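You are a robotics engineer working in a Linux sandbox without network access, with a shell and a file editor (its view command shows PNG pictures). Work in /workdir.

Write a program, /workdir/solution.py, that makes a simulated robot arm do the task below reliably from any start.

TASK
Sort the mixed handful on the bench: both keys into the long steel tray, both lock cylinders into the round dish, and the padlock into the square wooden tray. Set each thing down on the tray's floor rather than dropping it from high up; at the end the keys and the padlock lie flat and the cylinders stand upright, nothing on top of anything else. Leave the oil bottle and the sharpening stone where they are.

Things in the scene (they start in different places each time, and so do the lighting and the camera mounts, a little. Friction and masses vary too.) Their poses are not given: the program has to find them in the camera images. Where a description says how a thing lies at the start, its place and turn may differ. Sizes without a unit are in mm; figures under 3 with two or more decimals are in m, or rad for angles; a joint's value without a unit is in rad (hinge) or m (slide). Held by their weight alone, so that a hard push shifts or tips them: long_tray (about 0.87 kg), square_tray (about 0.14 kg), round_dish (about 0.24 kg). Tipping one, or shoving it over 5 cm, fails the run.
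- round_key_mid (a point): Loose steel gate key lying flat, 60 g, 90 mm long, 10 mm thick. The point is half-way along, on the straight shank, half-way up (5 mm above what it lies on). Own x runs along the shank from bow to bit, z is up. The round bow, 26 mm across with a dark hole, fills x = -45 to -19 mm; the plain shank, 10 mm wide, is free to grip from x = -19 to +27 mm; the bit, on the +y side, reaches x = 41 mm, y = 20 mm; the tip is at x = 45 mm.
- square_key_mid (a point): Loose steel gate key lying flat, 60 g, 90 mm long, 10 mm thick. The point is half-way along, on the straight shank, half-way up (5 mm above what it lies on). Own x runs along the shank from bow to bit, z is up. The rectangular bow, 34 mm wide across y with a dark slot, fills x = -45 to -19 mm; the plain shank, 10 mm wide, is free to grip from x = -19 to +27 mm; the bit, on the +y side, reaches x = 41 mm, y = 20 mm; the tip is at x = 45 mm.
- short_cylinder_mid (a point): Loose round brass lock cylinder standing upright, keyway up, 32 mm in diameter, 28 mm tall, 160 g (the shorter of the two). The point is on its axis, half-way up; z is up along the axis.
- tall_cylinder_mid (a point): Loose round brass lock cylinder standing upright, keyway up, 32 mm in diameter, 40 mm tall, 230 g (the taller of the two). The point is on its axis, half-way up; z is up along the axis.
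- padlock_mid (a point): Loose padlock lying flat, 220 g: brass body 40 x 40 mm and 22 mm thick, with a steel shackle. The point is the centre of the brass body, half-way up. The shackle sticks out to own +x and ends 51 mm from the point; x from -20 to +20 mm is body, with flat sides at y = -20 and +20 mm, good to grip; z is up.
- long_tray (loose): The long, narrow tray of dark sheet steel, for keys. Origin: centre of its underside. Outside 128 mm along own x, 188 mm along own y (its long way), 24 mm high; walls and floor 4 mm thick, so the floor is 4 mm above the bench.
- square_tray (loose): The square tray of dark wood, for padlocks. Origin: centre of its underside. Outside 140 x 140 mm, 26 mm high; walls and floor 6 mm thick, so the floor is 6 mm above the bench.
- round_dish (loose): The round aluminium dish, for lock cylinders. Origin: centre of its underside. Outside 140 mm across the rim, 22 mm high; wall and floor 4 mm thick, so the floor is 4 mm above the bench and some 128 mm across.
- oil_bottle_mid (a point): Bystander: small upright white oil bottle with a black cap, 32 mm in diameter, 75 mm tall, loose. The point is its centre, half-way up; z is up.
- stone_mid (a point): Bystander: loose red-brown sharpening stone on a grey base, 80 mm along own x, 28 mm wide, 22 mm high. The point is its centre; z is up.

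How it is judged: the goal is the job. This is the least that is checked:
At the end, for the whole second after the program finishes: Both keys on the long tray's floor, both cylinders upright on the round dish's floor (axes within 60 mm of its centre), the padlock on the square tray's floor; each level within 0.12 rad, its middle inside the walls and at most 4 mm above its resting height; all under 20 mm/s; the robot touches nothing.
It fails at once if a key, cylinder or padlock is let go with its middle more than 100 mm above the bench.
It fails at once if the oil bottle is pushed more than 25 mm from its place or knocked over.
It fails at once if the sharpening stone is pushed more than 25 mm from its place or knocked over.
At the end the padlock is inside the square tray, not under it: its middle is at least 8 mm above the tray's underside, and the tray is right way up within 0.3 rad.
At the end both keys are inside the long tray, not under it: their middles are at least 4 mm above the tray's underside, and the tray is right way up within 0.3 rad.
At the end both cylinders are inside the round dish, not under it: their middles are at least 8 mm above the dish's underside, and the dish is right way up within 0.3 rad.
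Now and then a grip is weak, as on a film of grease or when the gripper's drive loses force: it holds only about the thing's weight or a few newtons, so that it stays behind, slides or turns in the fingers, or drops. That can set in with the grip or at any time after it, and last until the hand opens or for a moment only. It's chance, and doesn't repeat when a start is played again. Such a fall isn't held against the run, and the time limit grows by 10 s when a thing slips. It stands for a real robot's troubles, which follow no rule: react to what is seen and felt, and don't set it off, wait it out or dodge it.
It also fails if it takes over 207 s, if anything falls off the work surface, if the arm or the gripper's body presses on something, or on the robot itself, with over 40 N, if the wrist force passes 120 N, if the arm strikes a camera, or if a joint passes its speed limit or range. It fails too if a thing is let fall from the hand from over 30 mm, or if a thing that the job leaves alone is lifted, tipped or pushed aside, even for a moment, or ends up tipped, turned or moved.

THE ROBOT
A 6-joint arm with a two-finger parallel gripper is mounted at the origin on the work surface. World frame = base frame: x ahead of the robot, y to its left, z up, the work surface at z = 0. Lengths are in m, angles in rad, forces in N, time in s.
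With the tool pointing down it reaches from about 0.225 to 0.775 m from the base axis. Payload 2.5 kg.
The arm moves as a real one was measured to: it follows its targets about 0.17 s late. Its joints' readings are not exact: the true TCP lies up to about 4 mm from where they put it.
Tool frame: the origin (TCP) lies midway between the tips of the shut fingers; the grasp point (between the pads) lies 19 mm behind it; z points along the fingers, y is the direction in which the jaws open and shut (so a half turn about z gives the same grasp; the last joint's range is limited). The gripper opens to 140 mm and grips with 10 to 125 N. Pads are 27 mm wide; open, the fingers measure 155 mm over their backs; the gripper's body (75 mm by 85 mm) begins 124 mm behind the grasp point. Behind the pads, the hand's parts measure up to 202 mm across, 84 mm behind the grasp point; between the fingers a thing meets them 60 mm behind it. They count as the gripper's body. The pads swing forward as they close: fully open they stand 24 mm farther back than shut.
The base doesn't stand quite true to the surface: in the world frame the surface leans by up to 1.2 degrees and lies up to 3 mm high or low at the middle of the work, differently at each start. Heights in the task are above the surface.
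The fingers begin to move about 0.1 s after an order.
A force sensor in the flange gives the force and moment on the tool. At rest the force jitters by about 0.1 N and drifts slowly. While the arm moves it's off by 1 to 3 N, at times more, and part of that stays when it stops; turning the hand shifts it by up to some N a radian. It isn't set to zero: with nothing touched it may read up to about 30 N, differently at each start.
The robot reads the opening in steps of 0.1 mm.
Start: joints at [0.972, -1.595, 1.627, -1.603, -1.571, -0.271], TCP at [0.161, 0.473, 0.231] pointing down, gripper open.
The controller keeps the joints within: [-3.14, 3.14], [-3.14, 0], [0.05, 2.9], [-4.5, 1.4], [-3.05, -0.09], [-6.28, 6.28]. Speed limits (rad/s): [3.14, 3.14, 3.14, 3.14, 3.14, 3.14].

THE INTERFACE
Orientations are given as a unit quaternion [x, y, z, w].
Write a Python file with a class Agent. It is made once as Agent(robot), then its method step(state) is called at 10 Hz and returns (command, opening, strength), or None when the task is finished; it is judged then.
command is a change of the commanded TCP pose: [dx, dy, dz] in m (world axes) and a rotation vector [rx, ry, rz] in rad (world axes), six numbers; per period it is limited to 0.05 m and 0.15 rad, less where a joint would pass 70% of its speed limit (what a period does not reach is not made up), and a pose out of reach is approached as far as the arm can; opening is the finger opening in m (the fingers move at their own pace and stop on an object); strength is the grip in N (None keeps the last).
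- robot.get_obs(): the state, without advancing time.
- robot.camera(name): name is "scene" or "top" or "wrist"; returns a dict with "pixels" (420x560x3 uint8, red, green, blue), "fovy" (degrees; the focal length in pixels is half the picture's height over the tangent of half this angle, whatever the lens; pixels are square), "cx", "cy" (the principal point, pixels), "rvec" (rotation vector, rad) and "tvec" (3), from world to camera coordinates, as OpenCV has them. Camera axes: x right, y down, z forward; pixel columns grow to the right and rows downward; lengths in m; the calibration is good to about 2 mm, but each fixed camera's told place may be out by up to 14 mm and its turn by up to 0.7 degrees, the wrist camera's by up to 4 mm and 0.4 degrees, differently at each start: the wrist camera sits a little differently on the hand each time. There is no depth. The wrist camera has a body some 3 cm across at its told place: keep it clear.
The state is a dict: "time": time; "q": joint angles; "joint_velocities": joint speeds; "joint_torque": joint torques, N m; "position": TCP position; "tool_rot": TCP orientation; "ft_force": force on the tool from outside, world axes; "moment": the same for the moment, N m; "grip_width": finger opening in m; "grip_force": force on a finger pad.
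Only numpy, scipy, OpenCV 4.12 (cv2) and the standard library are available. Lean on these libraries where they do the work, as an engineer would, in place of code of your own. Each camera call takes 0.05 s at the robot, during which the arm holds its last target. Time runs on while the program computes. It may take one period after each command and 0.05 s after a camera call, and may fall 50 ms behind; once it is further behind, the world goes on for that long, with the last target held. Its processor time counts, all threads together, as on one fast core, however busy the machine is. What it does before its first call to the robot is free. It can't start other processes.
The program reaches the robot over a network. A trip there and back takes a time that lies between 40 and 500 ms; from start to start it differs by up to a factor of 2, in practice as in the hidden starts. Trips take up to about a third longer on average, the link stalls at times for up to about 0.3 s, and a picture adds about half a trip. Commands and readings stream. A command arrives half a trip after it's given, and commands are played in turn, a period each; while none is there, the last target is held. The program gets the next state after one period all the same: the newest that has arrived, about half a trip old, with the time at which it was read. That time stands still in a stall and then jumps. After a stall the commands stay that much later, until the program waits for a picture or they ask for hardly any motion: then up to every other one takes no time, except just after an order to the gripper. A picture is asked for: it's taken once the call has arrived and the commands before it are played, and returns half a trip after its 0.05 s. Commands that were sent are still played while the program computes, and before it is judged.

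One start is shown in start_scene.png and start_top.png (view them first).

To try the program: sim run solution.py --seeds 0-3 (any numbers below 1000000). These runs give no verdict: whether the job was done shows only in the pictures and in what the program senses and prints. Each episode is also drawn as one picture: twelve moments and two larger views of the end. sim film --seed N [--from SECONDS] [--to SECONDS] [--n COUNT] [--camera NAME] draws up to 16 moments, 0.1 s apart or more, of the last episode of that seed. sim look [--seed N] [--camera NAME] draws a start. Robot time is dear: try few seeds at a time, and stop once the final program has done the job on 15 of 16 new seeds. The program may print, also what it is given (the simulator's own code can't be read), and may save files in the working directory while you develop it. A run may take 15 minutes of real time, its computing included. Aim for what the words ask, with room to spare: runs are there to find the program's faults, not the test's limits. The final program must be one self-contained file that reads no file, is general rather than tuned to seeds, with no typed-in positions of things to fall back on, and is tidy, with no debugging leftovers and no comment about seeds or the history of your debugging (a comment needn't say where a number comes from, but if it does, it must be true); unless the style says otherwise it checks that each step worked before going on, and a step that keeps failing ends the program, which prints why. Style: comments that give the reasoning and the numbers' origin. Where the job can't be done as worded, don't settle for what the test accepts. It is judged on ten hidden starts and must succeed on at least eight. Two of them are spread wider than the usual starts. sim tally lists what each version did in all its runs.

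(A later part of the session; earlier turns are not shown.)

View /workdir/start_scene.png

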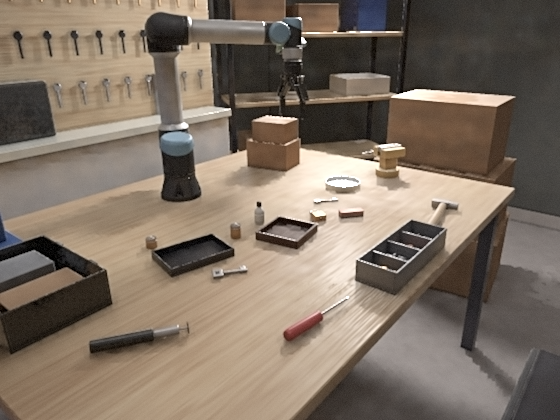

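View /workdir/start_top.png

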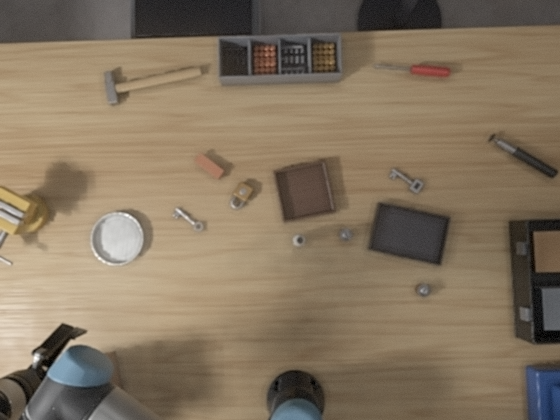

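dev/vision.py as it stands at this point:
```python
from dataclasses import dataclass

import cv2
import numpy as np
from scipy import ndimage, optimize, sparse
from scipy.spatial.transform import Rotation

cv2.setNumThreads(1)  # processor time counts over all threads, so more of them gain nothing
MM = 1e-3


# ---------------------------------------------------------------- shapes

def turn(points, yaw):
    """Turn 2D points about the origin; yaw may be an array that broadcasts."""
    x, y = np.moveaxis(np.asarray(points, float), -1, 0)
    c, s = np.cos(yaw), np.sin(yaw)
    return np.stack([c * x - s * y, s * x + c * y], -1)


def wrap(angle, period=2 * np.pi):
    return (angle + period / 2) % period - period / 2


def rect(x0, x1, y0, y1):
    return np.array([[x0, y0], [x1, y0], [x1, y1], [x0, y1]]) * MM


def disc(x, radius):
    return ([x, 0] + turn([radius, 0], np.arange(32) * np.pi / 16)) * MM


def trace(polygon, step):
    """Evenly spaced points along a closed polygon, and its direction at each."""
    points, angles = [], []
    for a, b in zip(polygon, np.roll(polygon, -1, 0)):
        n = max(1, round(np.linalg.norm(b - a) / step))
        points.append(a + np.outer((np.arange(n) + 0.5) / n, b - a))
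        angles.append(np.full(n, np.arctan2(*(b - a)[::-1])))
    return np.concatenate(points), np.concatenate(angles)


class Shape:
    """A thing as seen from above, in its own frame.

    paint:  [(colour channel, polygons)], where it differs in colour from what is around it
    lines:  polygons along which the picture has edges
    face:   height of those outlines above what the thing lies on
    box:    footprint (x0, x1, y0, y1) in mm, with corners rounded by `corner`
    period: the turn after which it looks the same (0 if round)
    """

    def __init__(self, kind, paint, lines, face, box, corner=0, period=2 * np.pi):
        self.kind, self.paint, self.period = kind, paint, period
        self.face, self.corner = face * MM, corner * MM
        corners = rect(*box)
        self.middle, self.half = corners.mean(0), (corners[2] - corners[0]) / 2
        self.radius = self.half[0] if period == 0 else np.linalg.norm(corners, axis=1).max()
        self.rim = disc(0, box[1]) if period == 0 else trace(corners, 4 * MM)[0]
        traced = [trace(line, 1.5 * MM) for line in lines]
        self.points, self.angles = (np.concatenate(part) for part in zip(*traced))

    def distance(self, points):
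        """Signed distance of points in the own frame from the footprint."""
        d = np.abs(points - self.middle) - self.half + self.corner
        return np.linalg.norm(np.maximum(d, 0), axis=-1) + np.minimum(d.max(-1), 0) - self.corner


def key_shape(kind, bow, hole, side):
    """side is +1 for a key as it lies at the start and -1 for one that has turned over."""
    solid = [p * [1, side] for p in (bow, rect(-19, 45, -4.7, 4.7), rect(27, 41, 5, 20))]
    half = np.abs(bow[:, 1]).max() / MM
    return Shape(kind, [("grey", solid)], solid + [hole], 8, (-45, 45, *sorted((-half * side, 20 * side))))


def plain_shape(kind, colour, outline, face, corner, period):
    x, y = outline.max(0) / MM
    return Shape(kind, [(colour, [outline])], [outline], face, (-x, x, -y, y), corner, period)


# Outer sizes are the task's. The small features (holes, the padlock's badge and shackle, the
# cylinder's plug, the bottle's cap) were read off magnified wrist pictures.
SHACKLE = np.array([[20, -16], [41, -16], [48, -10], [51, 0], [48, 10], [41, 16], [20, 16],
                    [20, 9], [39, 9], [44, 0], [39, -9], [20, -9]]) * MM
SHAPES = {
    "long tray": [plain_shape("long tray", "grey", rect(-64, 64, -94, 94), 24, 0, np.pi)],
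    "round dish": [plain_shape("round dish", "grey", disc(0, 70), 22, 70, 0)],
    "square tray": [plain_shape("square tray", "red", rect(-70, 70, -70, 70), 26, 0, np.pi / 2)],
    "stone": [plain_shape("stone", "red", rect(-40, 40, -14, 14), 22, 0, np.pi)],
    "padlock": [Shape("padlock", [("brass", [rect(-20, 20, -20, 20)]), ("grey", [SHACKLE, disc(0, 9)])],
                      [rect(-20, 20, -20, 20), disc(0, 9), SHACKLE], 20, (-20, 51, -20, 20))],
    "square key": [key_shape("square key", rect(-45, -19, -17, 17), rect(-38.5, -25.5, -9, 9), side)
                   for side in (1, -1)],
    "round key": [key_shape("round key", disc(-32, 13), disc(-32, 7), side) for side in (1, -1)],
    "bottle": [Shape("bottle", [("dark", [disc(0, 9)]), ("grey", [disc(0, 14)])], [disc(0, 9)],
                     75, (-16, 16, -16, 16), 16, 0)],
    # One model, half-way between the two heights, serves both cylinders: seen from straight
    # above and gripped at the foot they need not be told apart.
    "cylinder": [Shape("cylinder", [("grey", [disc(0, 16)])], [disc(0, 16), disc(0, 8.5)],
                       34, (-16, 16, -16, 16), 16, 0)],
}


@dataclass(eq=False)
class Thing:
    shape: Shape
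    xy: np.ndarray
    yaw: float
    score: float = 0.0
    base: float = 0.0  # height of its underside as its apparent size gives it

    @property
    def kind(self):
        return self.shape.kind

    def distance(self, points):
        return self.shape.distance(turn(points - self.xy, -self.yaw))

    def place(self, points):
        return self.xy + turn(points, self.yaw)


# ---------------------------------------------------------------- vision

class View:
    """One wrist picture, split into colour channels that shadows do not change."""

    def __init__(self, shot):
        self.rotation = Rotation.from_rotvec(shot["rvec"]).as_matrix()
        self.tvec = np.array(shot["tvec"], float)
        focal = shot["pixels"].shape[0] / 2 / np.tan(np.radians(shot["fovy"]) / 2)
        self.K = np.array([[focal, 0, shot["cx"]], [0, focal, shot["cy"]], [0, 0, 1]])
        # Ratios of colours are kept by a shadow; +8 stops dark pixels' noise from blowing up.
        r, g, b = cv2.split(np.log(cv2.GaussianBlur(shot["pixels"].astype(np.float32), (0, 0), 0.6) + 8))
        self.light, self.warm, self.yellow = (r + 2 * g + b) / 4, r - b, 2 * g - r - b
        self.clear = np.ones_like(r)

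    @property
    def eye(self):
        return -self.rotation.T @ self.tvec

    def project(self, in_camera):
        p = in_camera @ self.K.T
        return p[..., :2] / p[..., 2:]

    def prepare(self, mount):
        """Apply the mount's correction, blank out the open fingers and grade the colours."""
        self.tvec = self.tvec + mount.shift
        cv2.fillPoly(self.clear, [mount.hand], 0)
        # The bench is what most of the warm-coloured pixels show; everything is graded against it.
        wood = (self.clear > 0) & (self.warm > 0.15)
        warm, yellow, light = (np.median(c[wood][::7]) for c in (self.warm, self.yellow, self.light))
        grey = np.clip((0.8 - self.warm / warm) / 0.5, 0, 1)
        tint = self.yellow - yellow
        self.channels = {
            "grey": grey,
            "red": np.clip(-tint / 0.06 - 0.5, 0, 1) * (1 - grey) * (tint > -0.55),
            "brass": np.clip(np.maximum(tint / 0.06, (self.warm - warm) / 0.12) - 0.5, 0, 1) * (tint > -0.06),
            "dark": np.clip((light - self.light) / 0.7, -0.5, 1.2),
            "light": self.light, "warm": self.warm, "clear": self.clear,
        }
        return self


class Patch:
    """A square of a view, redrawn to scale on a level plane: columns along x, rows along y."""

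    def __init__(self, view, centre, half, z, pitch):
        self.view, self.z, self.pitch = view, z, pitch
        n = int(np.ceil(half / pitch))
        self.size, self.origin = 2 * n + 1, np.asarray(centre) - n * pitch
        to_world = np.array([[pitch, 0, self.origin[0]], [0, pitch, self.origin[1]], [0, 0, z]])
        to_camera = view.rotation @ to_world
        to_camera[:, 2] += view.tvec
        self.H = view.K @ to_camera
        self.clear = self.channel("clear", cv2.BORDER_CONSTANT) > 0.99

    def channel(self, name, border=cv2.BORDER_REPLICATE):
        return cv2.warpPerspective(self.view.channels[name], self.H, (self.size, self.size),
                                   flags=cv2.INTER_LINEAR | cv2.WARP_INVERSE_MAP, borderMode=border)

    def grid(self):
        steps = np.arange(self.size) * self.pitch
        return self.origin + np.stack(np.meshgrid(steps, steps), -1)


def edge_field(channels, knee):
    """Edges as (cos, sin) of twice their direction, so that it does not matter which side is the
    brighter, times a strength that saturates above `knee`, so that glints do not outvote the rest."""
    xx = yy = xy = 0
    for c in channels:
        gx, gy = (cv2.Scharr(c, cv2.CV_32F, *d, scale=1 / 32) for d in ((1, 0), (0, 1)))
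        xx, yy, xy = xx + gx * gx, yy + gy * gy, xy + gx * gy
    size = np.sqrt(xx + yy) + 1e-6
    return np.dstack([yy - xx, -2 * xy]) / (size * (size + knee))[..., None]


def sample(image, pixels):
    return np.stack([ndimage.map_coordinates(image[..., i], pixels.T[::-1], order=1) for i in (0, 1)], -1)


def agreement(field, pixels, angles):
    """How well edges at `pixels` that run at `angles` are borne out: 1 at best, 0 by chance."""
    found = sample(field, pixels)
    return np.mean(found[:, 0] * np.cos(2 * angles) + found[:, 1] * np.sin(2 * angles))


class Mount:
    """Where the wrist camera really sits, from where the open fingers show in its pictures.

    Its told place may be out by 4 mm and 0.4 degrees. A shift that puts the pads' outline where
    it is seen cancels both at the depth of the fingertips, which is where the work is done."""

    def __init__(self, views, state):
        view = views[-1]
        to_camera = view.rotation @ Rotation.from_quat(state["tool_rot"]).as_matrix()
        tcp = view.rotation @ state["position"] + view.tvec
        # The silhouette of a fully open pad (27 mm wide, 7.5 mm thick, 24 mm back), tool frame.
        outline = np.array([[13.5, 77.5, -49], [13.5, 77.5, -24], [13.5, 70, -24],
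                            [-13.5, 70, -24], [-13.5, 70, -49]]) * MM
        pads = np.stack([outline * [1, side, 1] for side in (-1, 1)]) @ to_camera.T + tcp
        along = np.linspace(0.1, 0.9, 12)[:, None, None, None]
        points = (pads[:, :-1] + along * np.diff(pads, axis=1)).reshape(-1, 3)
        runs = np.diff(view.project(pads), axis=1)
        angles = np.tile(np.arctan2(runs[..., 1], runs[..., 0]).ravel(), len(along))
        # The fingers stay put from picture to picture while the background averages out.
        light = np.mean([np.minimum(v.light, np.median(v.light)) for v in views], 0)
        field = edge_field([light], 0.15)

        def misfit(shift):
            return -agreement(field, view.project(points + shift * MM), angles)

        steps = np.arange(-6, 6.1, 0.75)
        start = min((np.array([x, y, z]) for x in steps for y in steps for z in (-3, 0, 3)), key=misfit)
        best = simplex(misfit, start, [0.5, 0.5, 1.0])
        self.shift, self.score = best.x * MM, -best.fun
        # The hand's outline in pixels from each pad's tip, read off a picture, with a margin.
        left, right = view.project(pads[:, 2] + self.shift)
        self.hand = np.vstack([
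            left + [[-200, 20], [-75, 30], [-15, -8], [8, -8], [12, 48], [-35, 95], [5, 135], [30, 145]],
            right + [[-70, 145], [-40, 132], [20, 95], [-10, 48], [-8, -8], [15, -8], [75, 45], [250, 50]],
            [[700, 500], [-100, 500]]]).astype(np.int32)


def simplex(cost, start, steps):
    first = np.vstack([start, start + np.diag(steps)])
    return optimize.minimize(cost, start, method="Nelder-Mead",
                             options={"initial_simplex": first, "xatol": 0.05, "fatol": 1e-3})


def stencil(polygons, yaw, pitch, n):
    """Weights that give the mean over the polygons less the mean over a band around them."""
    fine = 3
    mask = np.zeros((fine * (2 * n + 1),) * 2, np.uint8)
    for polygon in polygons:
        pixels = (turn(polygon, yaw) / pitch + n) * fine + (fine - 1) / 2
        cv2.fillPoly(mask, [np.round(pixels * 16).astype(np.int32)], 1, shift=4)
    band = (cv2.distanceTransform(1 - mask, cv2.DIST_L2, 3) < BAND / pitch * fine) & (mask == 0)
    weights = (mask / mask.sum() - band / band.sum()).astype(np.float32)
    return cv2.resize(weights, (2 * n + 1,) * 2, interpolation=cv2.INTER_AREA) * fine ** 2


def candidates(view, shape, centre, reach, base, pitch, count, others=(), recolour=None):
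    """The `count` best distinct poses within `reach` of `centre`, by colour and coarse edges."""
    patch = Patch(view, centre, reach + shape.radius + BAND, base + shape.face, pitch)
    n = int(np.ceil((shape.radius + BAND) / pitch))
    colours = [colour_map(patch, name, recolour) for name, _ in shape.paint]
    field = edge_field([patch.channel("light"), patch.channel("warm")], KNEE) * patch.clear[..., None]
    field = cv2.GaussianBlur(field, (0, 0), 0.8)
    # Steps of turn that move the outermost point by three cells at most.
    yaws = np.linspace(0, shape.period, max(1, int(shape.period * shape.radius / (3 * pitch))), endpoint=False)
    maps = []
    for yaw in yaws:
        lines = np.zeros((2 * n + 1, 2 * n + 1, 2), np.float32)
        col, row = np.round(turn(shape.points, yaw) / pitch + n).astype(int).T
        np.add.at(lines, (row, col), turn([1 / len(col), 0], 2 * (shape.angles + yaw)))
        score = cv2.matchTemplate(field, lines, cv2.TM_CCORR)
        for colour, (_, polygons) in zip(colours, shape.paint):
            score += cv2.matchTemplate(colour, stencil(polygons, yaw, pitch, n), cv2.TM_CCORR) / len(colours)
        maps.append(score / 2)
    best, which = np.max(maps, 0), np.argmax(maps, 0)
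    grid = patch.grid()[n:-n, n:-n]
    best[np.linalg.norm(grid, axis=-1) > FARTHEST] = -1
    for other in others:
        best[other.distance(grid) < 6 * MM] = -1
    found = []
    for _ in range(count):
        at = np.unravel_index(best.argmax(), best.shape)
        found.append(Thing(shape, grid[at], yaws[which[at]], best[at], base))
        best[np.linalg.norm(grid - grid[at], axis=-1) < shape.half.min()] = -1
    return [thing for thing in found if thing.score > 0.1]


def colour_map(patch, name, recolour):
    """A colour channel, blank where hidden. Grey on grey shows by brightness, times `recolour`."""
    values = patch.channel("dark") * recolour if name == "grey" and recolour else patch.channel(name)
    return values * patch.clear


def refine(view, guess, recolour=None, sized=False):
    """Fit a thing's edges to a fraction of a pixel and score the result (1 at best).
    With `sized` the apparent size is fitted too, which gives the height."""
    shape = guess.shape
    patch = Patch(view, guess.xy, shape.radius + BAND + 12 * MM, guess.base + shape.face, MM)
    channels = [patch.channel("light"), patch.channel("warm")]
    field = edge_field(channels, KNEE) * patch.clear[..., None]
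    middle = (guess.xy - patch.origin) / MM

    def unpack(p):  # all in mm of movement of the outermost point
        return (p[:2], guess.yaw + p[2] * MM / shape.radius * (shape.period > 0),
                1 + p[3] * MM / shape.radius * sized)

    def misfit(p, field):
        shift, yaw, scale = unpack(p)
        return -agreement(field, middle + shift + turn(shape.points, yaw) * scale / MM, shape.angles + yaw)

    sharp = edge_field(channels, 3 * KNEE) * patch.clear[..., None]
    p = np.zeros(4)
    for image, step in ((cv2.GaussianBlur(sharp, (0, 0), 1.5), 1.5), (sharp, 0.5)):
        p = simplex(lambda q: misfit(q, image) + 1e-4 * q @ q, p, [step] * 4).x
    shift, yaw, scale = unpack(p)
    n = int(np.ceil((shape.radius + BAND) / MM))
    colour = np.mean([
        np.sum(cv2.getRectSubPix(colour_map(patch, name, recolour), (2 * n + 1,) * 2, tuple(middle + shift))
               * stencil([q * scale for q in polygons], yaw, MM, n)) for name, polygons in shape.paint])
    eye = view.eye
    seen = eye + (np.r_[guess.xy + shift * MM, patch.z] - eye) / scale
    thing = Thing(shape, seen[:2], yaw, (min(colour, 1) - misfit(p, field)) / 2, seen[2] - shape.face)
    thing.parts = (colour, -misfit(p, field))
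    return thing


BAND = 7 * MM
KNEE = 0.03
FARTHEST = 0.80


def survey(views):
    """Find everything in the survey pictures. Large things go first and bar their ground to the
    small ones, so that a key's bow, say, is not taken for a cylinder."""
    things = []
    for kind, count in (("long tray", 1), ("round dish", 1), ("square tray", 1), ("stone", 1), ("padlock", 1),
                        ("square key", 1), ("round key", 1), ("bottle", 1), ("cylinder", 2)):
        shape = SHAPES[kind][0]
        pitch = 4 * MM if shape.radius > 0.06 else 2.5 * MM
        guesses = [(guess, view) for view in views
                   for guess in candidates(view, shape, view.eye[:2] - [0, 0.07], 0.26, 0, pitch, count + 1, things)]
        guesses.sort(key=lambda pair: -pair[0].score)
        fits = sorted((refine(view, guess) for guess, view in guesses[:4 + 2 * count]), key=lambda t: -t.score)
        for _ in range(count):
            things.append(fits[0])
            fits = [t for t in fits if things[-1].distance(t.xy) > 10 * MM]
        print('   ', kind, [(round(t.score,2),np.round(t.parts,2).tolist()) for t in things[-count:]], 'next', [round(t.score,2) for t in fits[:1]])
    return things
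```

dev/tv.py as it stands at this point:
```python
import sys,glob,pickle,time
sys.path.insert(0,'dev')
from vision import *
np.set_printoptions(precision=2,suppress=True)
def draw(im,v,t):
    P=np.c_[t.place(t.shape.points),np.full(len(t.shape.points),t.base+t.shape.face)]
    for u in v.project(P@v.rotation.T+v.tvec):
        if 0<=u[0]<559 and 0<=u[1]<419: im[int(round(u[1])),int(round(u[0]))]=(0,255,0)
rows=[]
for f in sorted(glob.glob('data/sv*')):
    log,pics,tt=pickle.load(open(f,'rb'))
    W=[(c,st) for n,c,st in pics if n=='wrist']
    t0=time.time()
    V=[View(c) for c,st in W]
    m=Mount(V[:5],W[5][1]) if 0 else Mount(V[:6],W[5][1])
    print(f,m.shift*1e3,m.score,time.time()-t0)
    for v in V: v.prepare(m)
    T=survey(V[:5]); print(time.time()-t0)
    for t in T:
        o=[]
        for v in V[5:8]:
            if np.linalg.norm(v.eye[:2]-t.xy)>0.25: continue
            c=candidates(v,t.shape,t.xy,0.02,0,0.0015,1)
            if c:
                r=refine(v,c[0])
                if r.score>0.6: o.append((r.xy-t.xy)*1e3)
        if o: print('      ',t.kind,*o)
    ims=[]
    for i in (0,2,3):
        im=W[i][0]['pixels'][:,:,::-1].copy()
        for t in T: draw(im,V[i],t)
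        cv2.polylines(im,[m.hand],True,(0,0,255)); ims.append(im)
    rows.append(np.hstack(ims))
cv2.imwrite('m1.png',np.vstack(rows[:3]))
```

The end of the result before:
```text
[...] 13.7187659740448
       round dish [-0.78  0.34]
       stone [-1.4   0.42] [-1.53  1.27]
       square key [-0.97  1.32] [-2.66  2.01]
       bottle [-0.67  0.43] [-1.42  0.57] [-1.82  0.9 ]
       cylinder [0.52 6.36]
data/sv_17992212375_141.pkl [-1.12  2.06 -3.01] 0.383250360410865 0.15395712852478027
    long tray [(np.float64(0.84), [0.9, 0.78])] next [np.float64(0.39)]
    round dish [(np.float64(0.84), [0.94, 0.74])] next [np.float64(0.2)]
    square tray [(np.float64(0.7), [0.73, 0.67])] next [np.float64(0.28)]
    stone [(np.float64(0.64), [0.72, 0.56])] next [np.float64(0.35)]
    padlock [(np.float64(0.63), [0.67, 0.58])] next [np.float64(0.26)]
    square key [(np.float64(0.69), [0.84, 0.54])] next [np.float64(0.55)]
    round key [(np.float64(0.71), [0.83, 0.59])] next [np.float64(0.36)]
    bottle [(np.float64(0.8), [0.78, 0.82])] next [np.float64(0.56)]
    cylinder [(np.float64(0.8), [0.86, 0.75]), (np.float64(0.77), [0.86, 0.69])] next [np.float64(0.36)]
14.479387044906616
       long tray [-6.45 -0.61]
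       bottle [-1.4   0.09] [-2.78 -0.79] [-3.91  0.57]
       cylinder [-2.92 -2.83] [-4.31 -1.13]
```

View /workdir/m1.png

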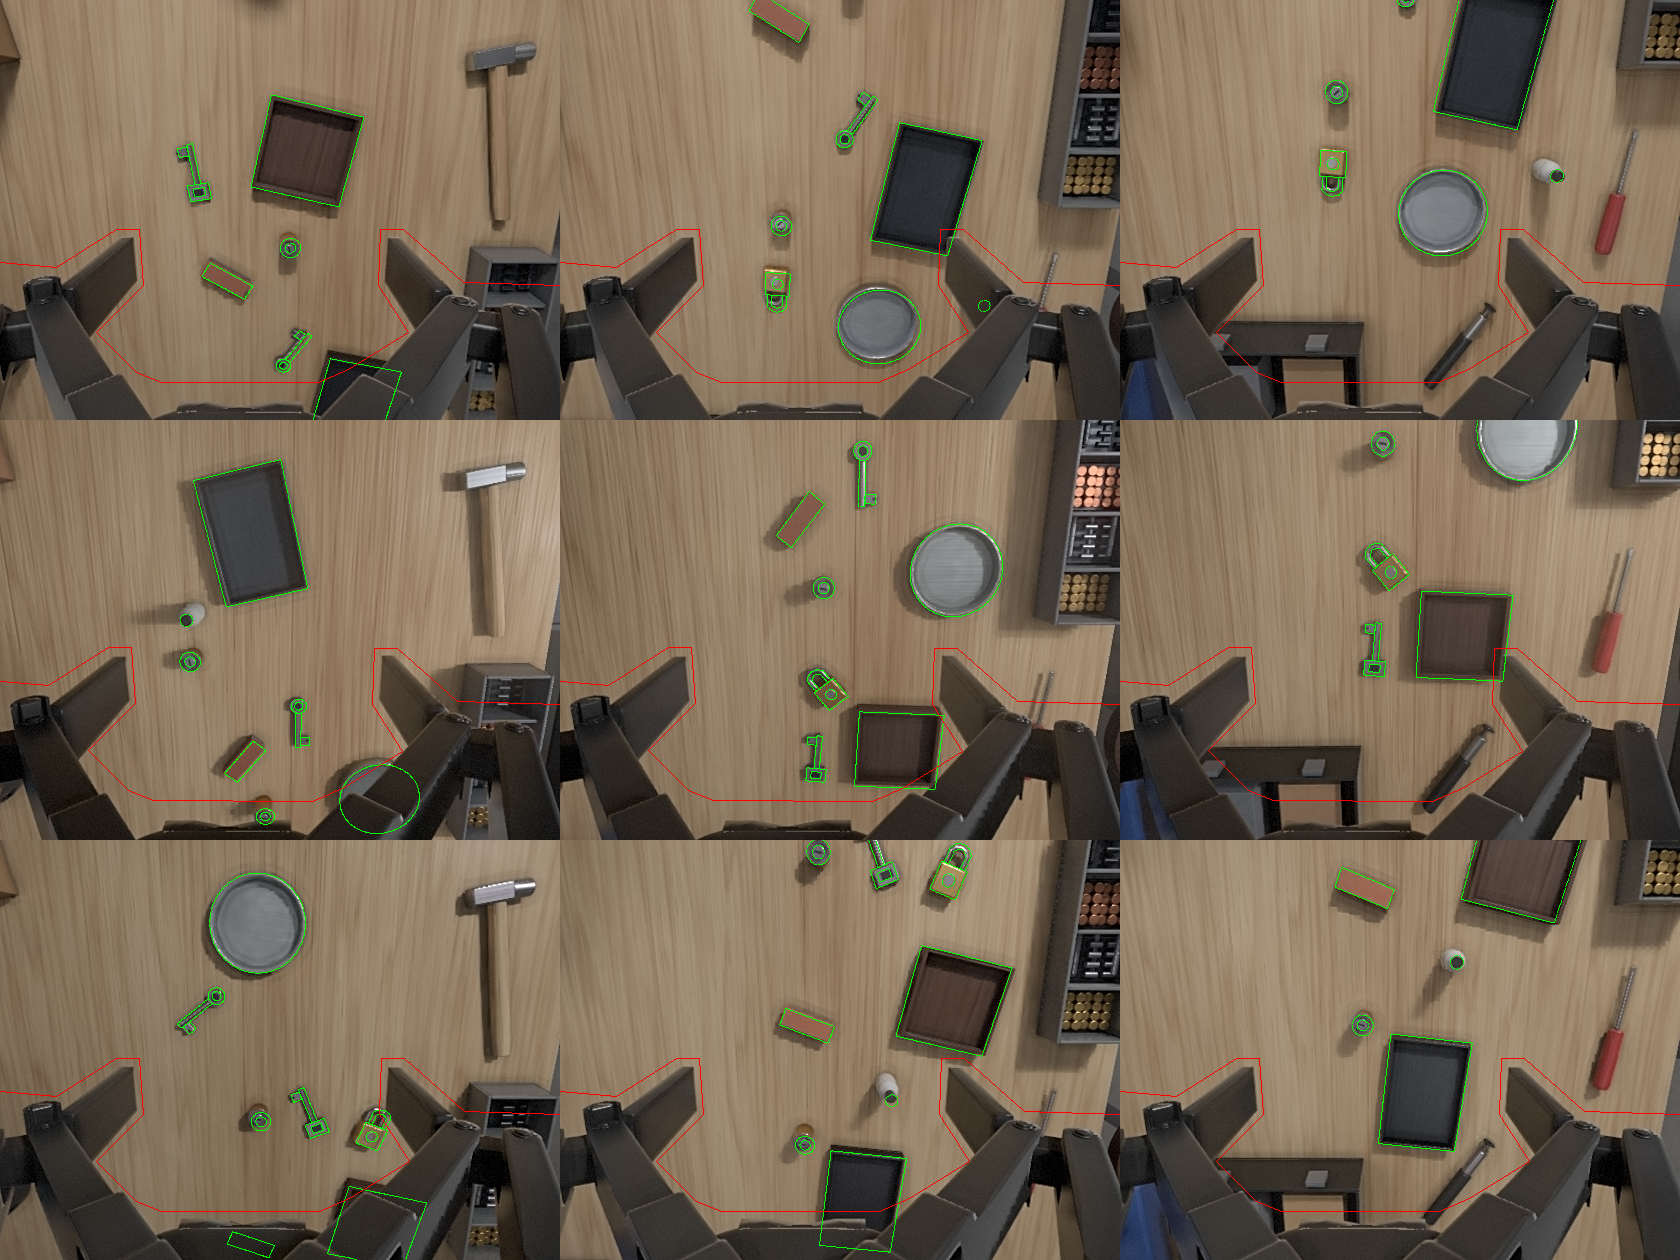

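```bash
cd /workdir; python3 - <<'E'
s=open('dev/vision.py').read()
a=s.index("def candidates("); b=s.index("def colour_map")
s=s[:a]+'''@functools.cache
def templates(shape, pitch):
    """For each turn, the colour stencils and the edge pattern. Steps of turn move the outermost
    point by three cells at most."""
    n = int(np.ceil((shape.radius + BAND) / pitch))
    count = max(1, int(shape.period * shape.radius / (3 * pitch)))
    result = []
    for yaw in np.linspace(0, shape.period, count, endpoint=False):
        lines = np.zeros((2 * n + 1, 2 * n + 1, 2), np.float32)
        col, row = np.round(turn(shape.points, yaw) / pitch + n).astype(int).T
        np.add.at(lines, (row, col), turn([1 / len(col), 0], 2 * (shape.angles + yaw)))
        colours = [stencil(polygons, yaw, pitch, n) / len(shape.paint) for _, polygons in shape.paint]
        result.append((yaw, colours + list(cv2.split(lines))))
    return n, result


def candidates(view, shape, centre, reach, base, count, others=(), recolour=None, wide=False):
    """The `count` best distinct poses within `reach` of `centre`, outside the `others`.
    A `wide` search saves time by a coarser grid and by going on colour alone."""
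    pitch = shape.pitch * (2 if wide else 1)
    n, turns = templates(shape, pitch)
    patch = Patch(view, centre, reach + n * pitch, base + shape.face, pitch)
    layers = [colour_map(patch, name, recolour) for name, _ in shape.paint]
    if not wide:
        field = edge_field([patch.channel("light"), patch.channel("warm")], KNEE) * patch.clear[..., None]
        layers += cv2.split(cv2.GaussianBlur(field, (0, 0), 0.8))
    maps = [sum(cv2.matchTemplate(layer, pattern, cv2.TM_CCORR) for layer, pattern in zip(layers, patterns))
            for _, patterns in turns]
    best, which = np.max(maps, 0), np.argmax(maps, 0)
    grid = patch.grid()[n:-n, n:-n]
    best[np.linalg.norm(grid, axis=-1) > FARTHEST] = -1
    for other in others:
        best[other.distance(grid) < 3 * MM] = -1
    found = []
    for _ in range(count):
        at = np.unravel_index(best.argmax(), best.shape)
        found.append(Thing(shape, grid[at], turns[which[at]][0], best[at], base))
        best[np.linalg.norm(grid - grid[at], axis=-1) < shape.half.min()] = -1
    return [thing for thing in found if thing.score > 0.15]


'''+s[b:]
s=s.replace("        traced = [","        self.pitch = (2.5 if self.radius > 0.06 else 1.5) * MM  # cell of the coarse search\n        traced = [")
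s=s.replace("from dataclasses","import functools\nfrom dataclasses")
s=s[:s.index("def survey(")]+'''def fit(view, shape, centre, reach, base, others=(), recolour=None, sized=False):
    """The best pose of a shape near `centre`, or None."""
    guesses = candidates(view, shape, centre, reach, base, 1, others, recolour)
    return refine(view, guesses[0], recolour, sized) if guesses else None


def search(views, shape, count, others, bench, recolour=None):
    """Fits of the likeliest few places for a shape anywhere in the views."""
    guesses = [(guess, view) for view in views for guess in candidates(
        view, shape, view.aim(), 0.45 * view.eye[2], bench(view.aim()), count, others, recolour, wide=True)]
    guesses.sort(key=lambda pair: -pair[0].score)
    fits = (fit(view, shape, guess.xy, 6 * MM, guess.base, others, recolour) for guess, view in guesses[:count + 3])
    return [thing for thing in fits if thing]


def identify(views):
    """Find everything in the survey pictures. Large things go first and bar their ground to the
    small ones, so that a key's bow, say, is not taken for a cylinder. Among things that look
    alike, the best fit is settled first."""
    things = []
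    for group in (["long tray", "round dish", "square tray"], ["stone", "padlock", "square key", "round key"],
                  ["bottle", "cylinder", "cylinder"]):
        fits = [thing for kind in dict.fromkeys(group)
                for thing in search(views, SHAPES[kind][0], 2 * group.count(kind), things, lambda xy: 0.0)]
        for thing in sorted(fits, key=lambda t: -t.score):
            if thing.score > SEEN and thing.kind in group and all(t.distance(thing.xy) > 10 * MM for t in things):
                group.remove(thing.kind)
                things.append(thing)
        if group:
            raise Failure("cannot find the " + " and the ".join(group))
    return things


SEEN=0.4
class Failure(Exception):
    """A step that cannot be made to work."""
'''
s=s.replace('''    def project(self''','''    def aim(self):
        """The point of the bench in the middle of the picture."""
        return (self.eye - self.rotation[2] * self.eye[2] / self.rotation[2, 2])[:2]

    def project(self''')
open('dev/vision.py','w').write(s)
s=open('dev/tv.py').read()
s=s.replace("T=survey(V[:5]); print(time.time()-t0)","T=identify(V[:5]); print(time.time()-t0,[(t.kind,round(float(t.score),2)) for t in T])")
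s=s.replace("c=candidates(v,t.shape,t.xy,0.02,0,0.0015,1)","c=[]")
open('dev/tv.py','w').write(s)
E
python3 -m cProfile -s tottime dev/tv.py | head -50
```

```text
data/sv_17992211056.pkl [ 1.11  3.81 -1.49] 0.3351844135843738 0.279965877532959
11.502562999725342 [('round dish', 0.84), ('long tray', 0.78), ('square tray', 0.77), ('square key', 0.69), ('round key', 0.68), ('padlock', 0.62), ('stone', 0.59), ('cylinder', 0.77), ('cylinder', 0.76), ('bottle', 0.68)]
data/sv_17992211131.pkl [-2.6   2.6  -3.04] 0.3685441820929629 0.2688782215118408
10.959551095962524 [('round dish', 0.79), ('long tray', 0.78), ('square tray', 0.66), ('round key', 0.71), ('square key', 0.66), ('stone', 0.64), ('padlock', 0.55), ('cylinder', 0.75), ('cylinder', 0.73), ('bottle', 0.68)]
data/sv_17992212032_740.pkl [ 1.21 -2.4  -2.02] 0.369446861534193 0.23017334938049316
10.240601062774658 [('long tray', 0.82), ('round dish', 0.81), ('square tray', 0.77), ('round key', 0.68), ('square key', 0.65), ('stone', 0.63), ('padlock', 0.55), ('cylinder', 0.76), ('bottle', 0.75), ('cylinder', 0.73)]
data/sv_17992212042_654.pkl [-0.34  1.48 -3.29] 0.37965043983185937 0.321760892868042
10.588512182235718 [('round dish', 0.8), ('square tray', 0.76), ('long tray', 0.68), ('square key', 0.68), ('round key', 0.62), ('stone', 0.61), ('padlock', 0.56), ('cylinder', 0.78), ('cylinder', 0.78), ('bottle', 0.71)]
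data/sv_17992212060_252.pkl [-0.17 -0.36  1.14] 0.3513608158431872 0.34243178367614746
9.016289710998535 [('round dish', 0.86), ('long tray', 0.82), ('square tray', 0.78), ('round key', 0.71), ('square key', 0.71), ('padlock', 0.6), ('stone', 0.59), ('cylinder', 0.79), ('cylinder', 0.77), ('bottle', 0.75)]
data/sv_17992212066_274.pkl [ 0.57  2.04 -3.32] 0.36297244275212953 0.17653250694274902
8.87352442741394 [('long tray', 0.84), ('round dish', 0.83), ('square tray', 0.75), ('square key', 0.72), ('round key', 0.68), ('padlock', 0.59), ('stone', 0.58), ('cylinder', 0.78), ('cylinder', 0.78), ('bottle', 0.64)]
data/sv_17992212313_345.pkl [-0.84  1.57 -2.61] 0.3597576788484267 0.2231442928314209
8.164941787719727 [('long tray', 0.83), ('round dish', 0.82), ('square tray', 0.77), ('square key', 0.71), ('round key', 0.71), ('stone', 0.6), ('padlock', 0.6), ('bottle', 0.8), ('cylinder', 0.74), ('cylinder', 0.72)]
data/sv_17992212375_141.pkl [-1.12  2.06 -3.01] 0.383250360410865 0.3161783218383789
10.834331750869751 [('long tray', 0.84), ('round dish', 0.84), ('square tray', 0.83), ('round key', 0.71), ('square key', 0.69), ('stone', 0.64), ('padlock', 0.63), ('cylinder', 0.8), ('bottle', 0.8), ('cylinder', 0.77)]
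         9906079 function calls (9887515 primitive calls) in 82.198 seconds

   Ordered by: internal time

   ncalls  tottime  percall  cumtime  percall filename:lineno(function)
    47828   35.747    0.001   35.747    0.001 {matchTemplate}
   154311    5.197    0.000    5.197    0.000 {method 'reduce' of 'numpy.ufunc' objects}
   141168    3.432    0.000    3.432    0.000 {built-in method scipy.ndimage._nd_image.geometric_transform}
    68794    2.636    0.000    6.280    0.000 vision.py:15(turn)
    70584    2.471    0.000   14.759    0.000 vision.py:208(agreement)
   140115    1.995    0.000    2.213    0.000 shape_base.py:380(stack)
      746    1.916    0.003   25.230    0.034 _optimize.py:700(_minimize_neldermead)
     3912    1.632    0.000    1.632    0.000 {warpPerspective}
    63274    1.395    0.000   20.433    0.000 vision.py:329(misfit)
     2576    1.210    0.000    4.476    0.002 vision.py:65(distance)
   141168    1.185    0.000    8.386    0.000 _interpolation.py:374(map_coordinates)
     1898    1.065    0.001    1.065    0.001 {method 'argmax' of 'numpy.ndarray' objects}
   137622    0.886    0.000    1.278    0.000 numeric.py:1420(normalize_axis_tuple)
      729    0.873    0.001   48.617    0.067 vision.py:285(candidates)
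   141168    0.829    0.000    3.136    0.000 _ni_support.py:78(_get_output)
    18556    0.813    0.000   36.689    0.002 {built-in method builtins.sum}
    70584    0.739    0.000   10.301    0.000 vision.py:204(sample)
   141168    0.713    0.000    1.949    0.000 _dtype.py:342(_name_get)
     2576    0.703    0.000    5.939    0.002 vision.py:118(distance)
     1032    0.703    0.001    2.005    0.002 vision.py:257(stencil)
    68794    0.641    0.000    2.221    0.000 numeric.py:1482(moveaxis)
    62536    0.638    0.000   20.775    0.000 vision.py:336(<lambda>)
     1032    0.637    0.001    0.637    0.001 {distanceTransform}
    71218    0.550    0.000    1.702    0.000 _methods.py:117(_mean)
     1115    0.528    0.000    0.875    0.001 vision.py:193(edge_field)
    71218    0.422    0.000    0.453    0.000 _methods.py:75(_count_reduce_items)
    62910    0.410    0.000   21.526    0.000 _optimize.py:555(function_wrapper)
     5118    0.398    0.000    2.077    0.000 _linalg.py:2623(norm)
  1001084    0.391    0.000    0.391    0.000 {built-in method builtins.issubclass}
```

```bash
cd /workdir; python3 - <<'E'
s=open('dev/vision.py').read()
a=s.index("def sample("); b=s.index("class Mount")
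s=s[:a]+'''def agreement(field, pixels, angles):
    """How well edges at `pixels` that run at `angles` are borne out: 1 at best, 0 by chance."""
    found = cv2.remap(field, pixels[None].astype(np.float32), None, cv2.INTER_LINEAR)[0]
    return (found[:, 0] @ np.cos(2 * angles) + found[:, 1] @ np.sin(2 * angles)) / len(angles)


'''+s[b:]
s=s.replace('''    x, y = np.moveaxis(np.asarray(points, float), -1, 0)
    c, s = np.cos(yaw), np.sin(yaw)
    return np.stack([c * x - s * y, s * x + c * y], -1)
''','''    as_complex = np.ascontiguousarray(points, float).view(complex)
    return (as_complex * np.exp(1j * np.asarray(yaw))[..., None]).view(float)
''')
s=s.replace("(2 if wide else 1)","(3 if wide else 1)").replace("guess.xy, 6 * MM, guess.base, others, recolour) for guess, view in guesses[:count + 3])","guess.xy, 8 * MM, guess.base, others, recolour, yaw=guess.yaw) for guess, view in guesses[:count + 2])")
s=s.replace("recolour=None, wide=False):","recolour=None, wide=False, yaw=None):")
s=s.replace("    patch = Patch(view, centre, reach + n","    if yaw is not None:\n        turns = [t for t in turns if abs(wrap(t[0] - yaw, min(shape.period, np.pi) or 1)) < 0.4]\n    patch = Patch(view, centre, reach + n")
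s=s.replace("recolour=None, sized=False):\n    \"\"\"The best","recolour=None, sized=False, yaw=None):\n    \"\"\"The best").replace("1, others, recolour)\n","1, others, recolour, yaw=yaw)\n")
s=s.replace('"xatol": 0.05, "fatol": 1e-3','"xatol": 0.1, "fatol": 2e-3')
open('dev/vision.py','w').write(s)
E
python3 dev/tv.py
```

```text
data/sv_17992211056.pkl [ 0.67  3.88 -0.74] 0.33798501202909387 0.1506938934326172
2.890819787979126 [('round dish', 0.85), ('long tray', 0.78), ('square tray', 0.77), ('square key', 0.69), ('round key', 0.68), ('padlock', 0.62), ('stone', 0.59), ('cylinder', 0.77), ('cylinder', 0.76), ('bottle', 0.68)]
data/sv_17992211131.pkl [-2.62  2.6  -2.96] 0.3691883713395216 0.14433956146240234
3.1959025859832764 [('round dish', 0.8), ('long tray', 0.78), ('square tray', 0.66), ('round key', 0.71), ('square key', 0.66), ('stone', 0.64), ('padlock', 0.55), ('cylinder', 0.75), ('cylinder', 0.73), ('bottle', 0.69)]
data/sv_17992212032_740.pkl [ 1.21 -2.38 -2.  ] 0.36974655916309923 0.14031410217285156
2.890195369720459 [('long tray', 0.82), ('round dish', 0.81), ('square tray', 0.77), ('round key', 0.68), ('square key', 0.64), ('stone', 0.63), ('padlock', 0.55), ('cylinder', 0.76), ('bottle', 0.75), ('cylinder', 0.73)]
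data/sv_17992212042_654.pkl [-0.36  1.48 -3.08] 0.37797102824652584 0.0967409610748291
2.5409693717956543 [('round dish', 0.8), ('square tray', 0.76), ('long tray', 0.68), ('square key', 0.68), ('round key', 0.62), ('stone', 0.61), ('padlock', 0.56), ('cylinder', 0.78), ('cylinder', 0.78), ('bottle', 0.71)]
data/sv_17992212060_252.pkl [-0.14 -0.36  1.21] 0.3512290240261786 0.13878369331359863
2.9263525009155273 [('round dish', 0.86), ('long tray', 0.82), ('square tray', 0.78), ('round key', 0.71), ('square key', 0.71), ('padlock', 0.61), ('stone', 0.6), ('cylinder', 0.79), ('cylinder', 0.77), ('bottle', 0.76)]
data/sv_17992212066_274.pkl [ 0.58  2.04 -3.38] 0.3633128289902003 0.09619832038879395
2.740543842315674 [('long tray', 0.84), ('round dish', 0.83), ('square tray', 0.75), ('square key', 0.72), ('round key', 0.68), ('padlock', 0.59), ('stone', 0.58), ('cylinder', 0.78), ('cylinder', 0.78), ('bottle', 0.64)]
data/sv_17992212313_345.pkl [-0.87  1.55 -2.86] 0.3606552171993684 0.1131906509399414
2.5442166328430176 [('long tray', 0.82), ('round dish', 0.82), ('square tray', 0.78), ('round key', 0.71), ('square key', 0.71), ('stone', 0.6), ('padlock', 0.59), ('bottle', 0.8), ('cylinder', 0.74), ('cylinder', 0.72)]
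data/sv_17992212375_141.pkl [-1.08  2.07 -2.9 ] 0.3834775760371129 0.16396498680114746
2.945176124572754 [('long tray', 0.84), ('round dish', 0.84), ('square tray', 0.83), ('round key', 0.71), ('square key', 0.69), ('stone', 0.64), ('padlock', 0.63), ('cylinder', 0.8), ('bottle', 0.8), ('cylinder', 0.77)]
```

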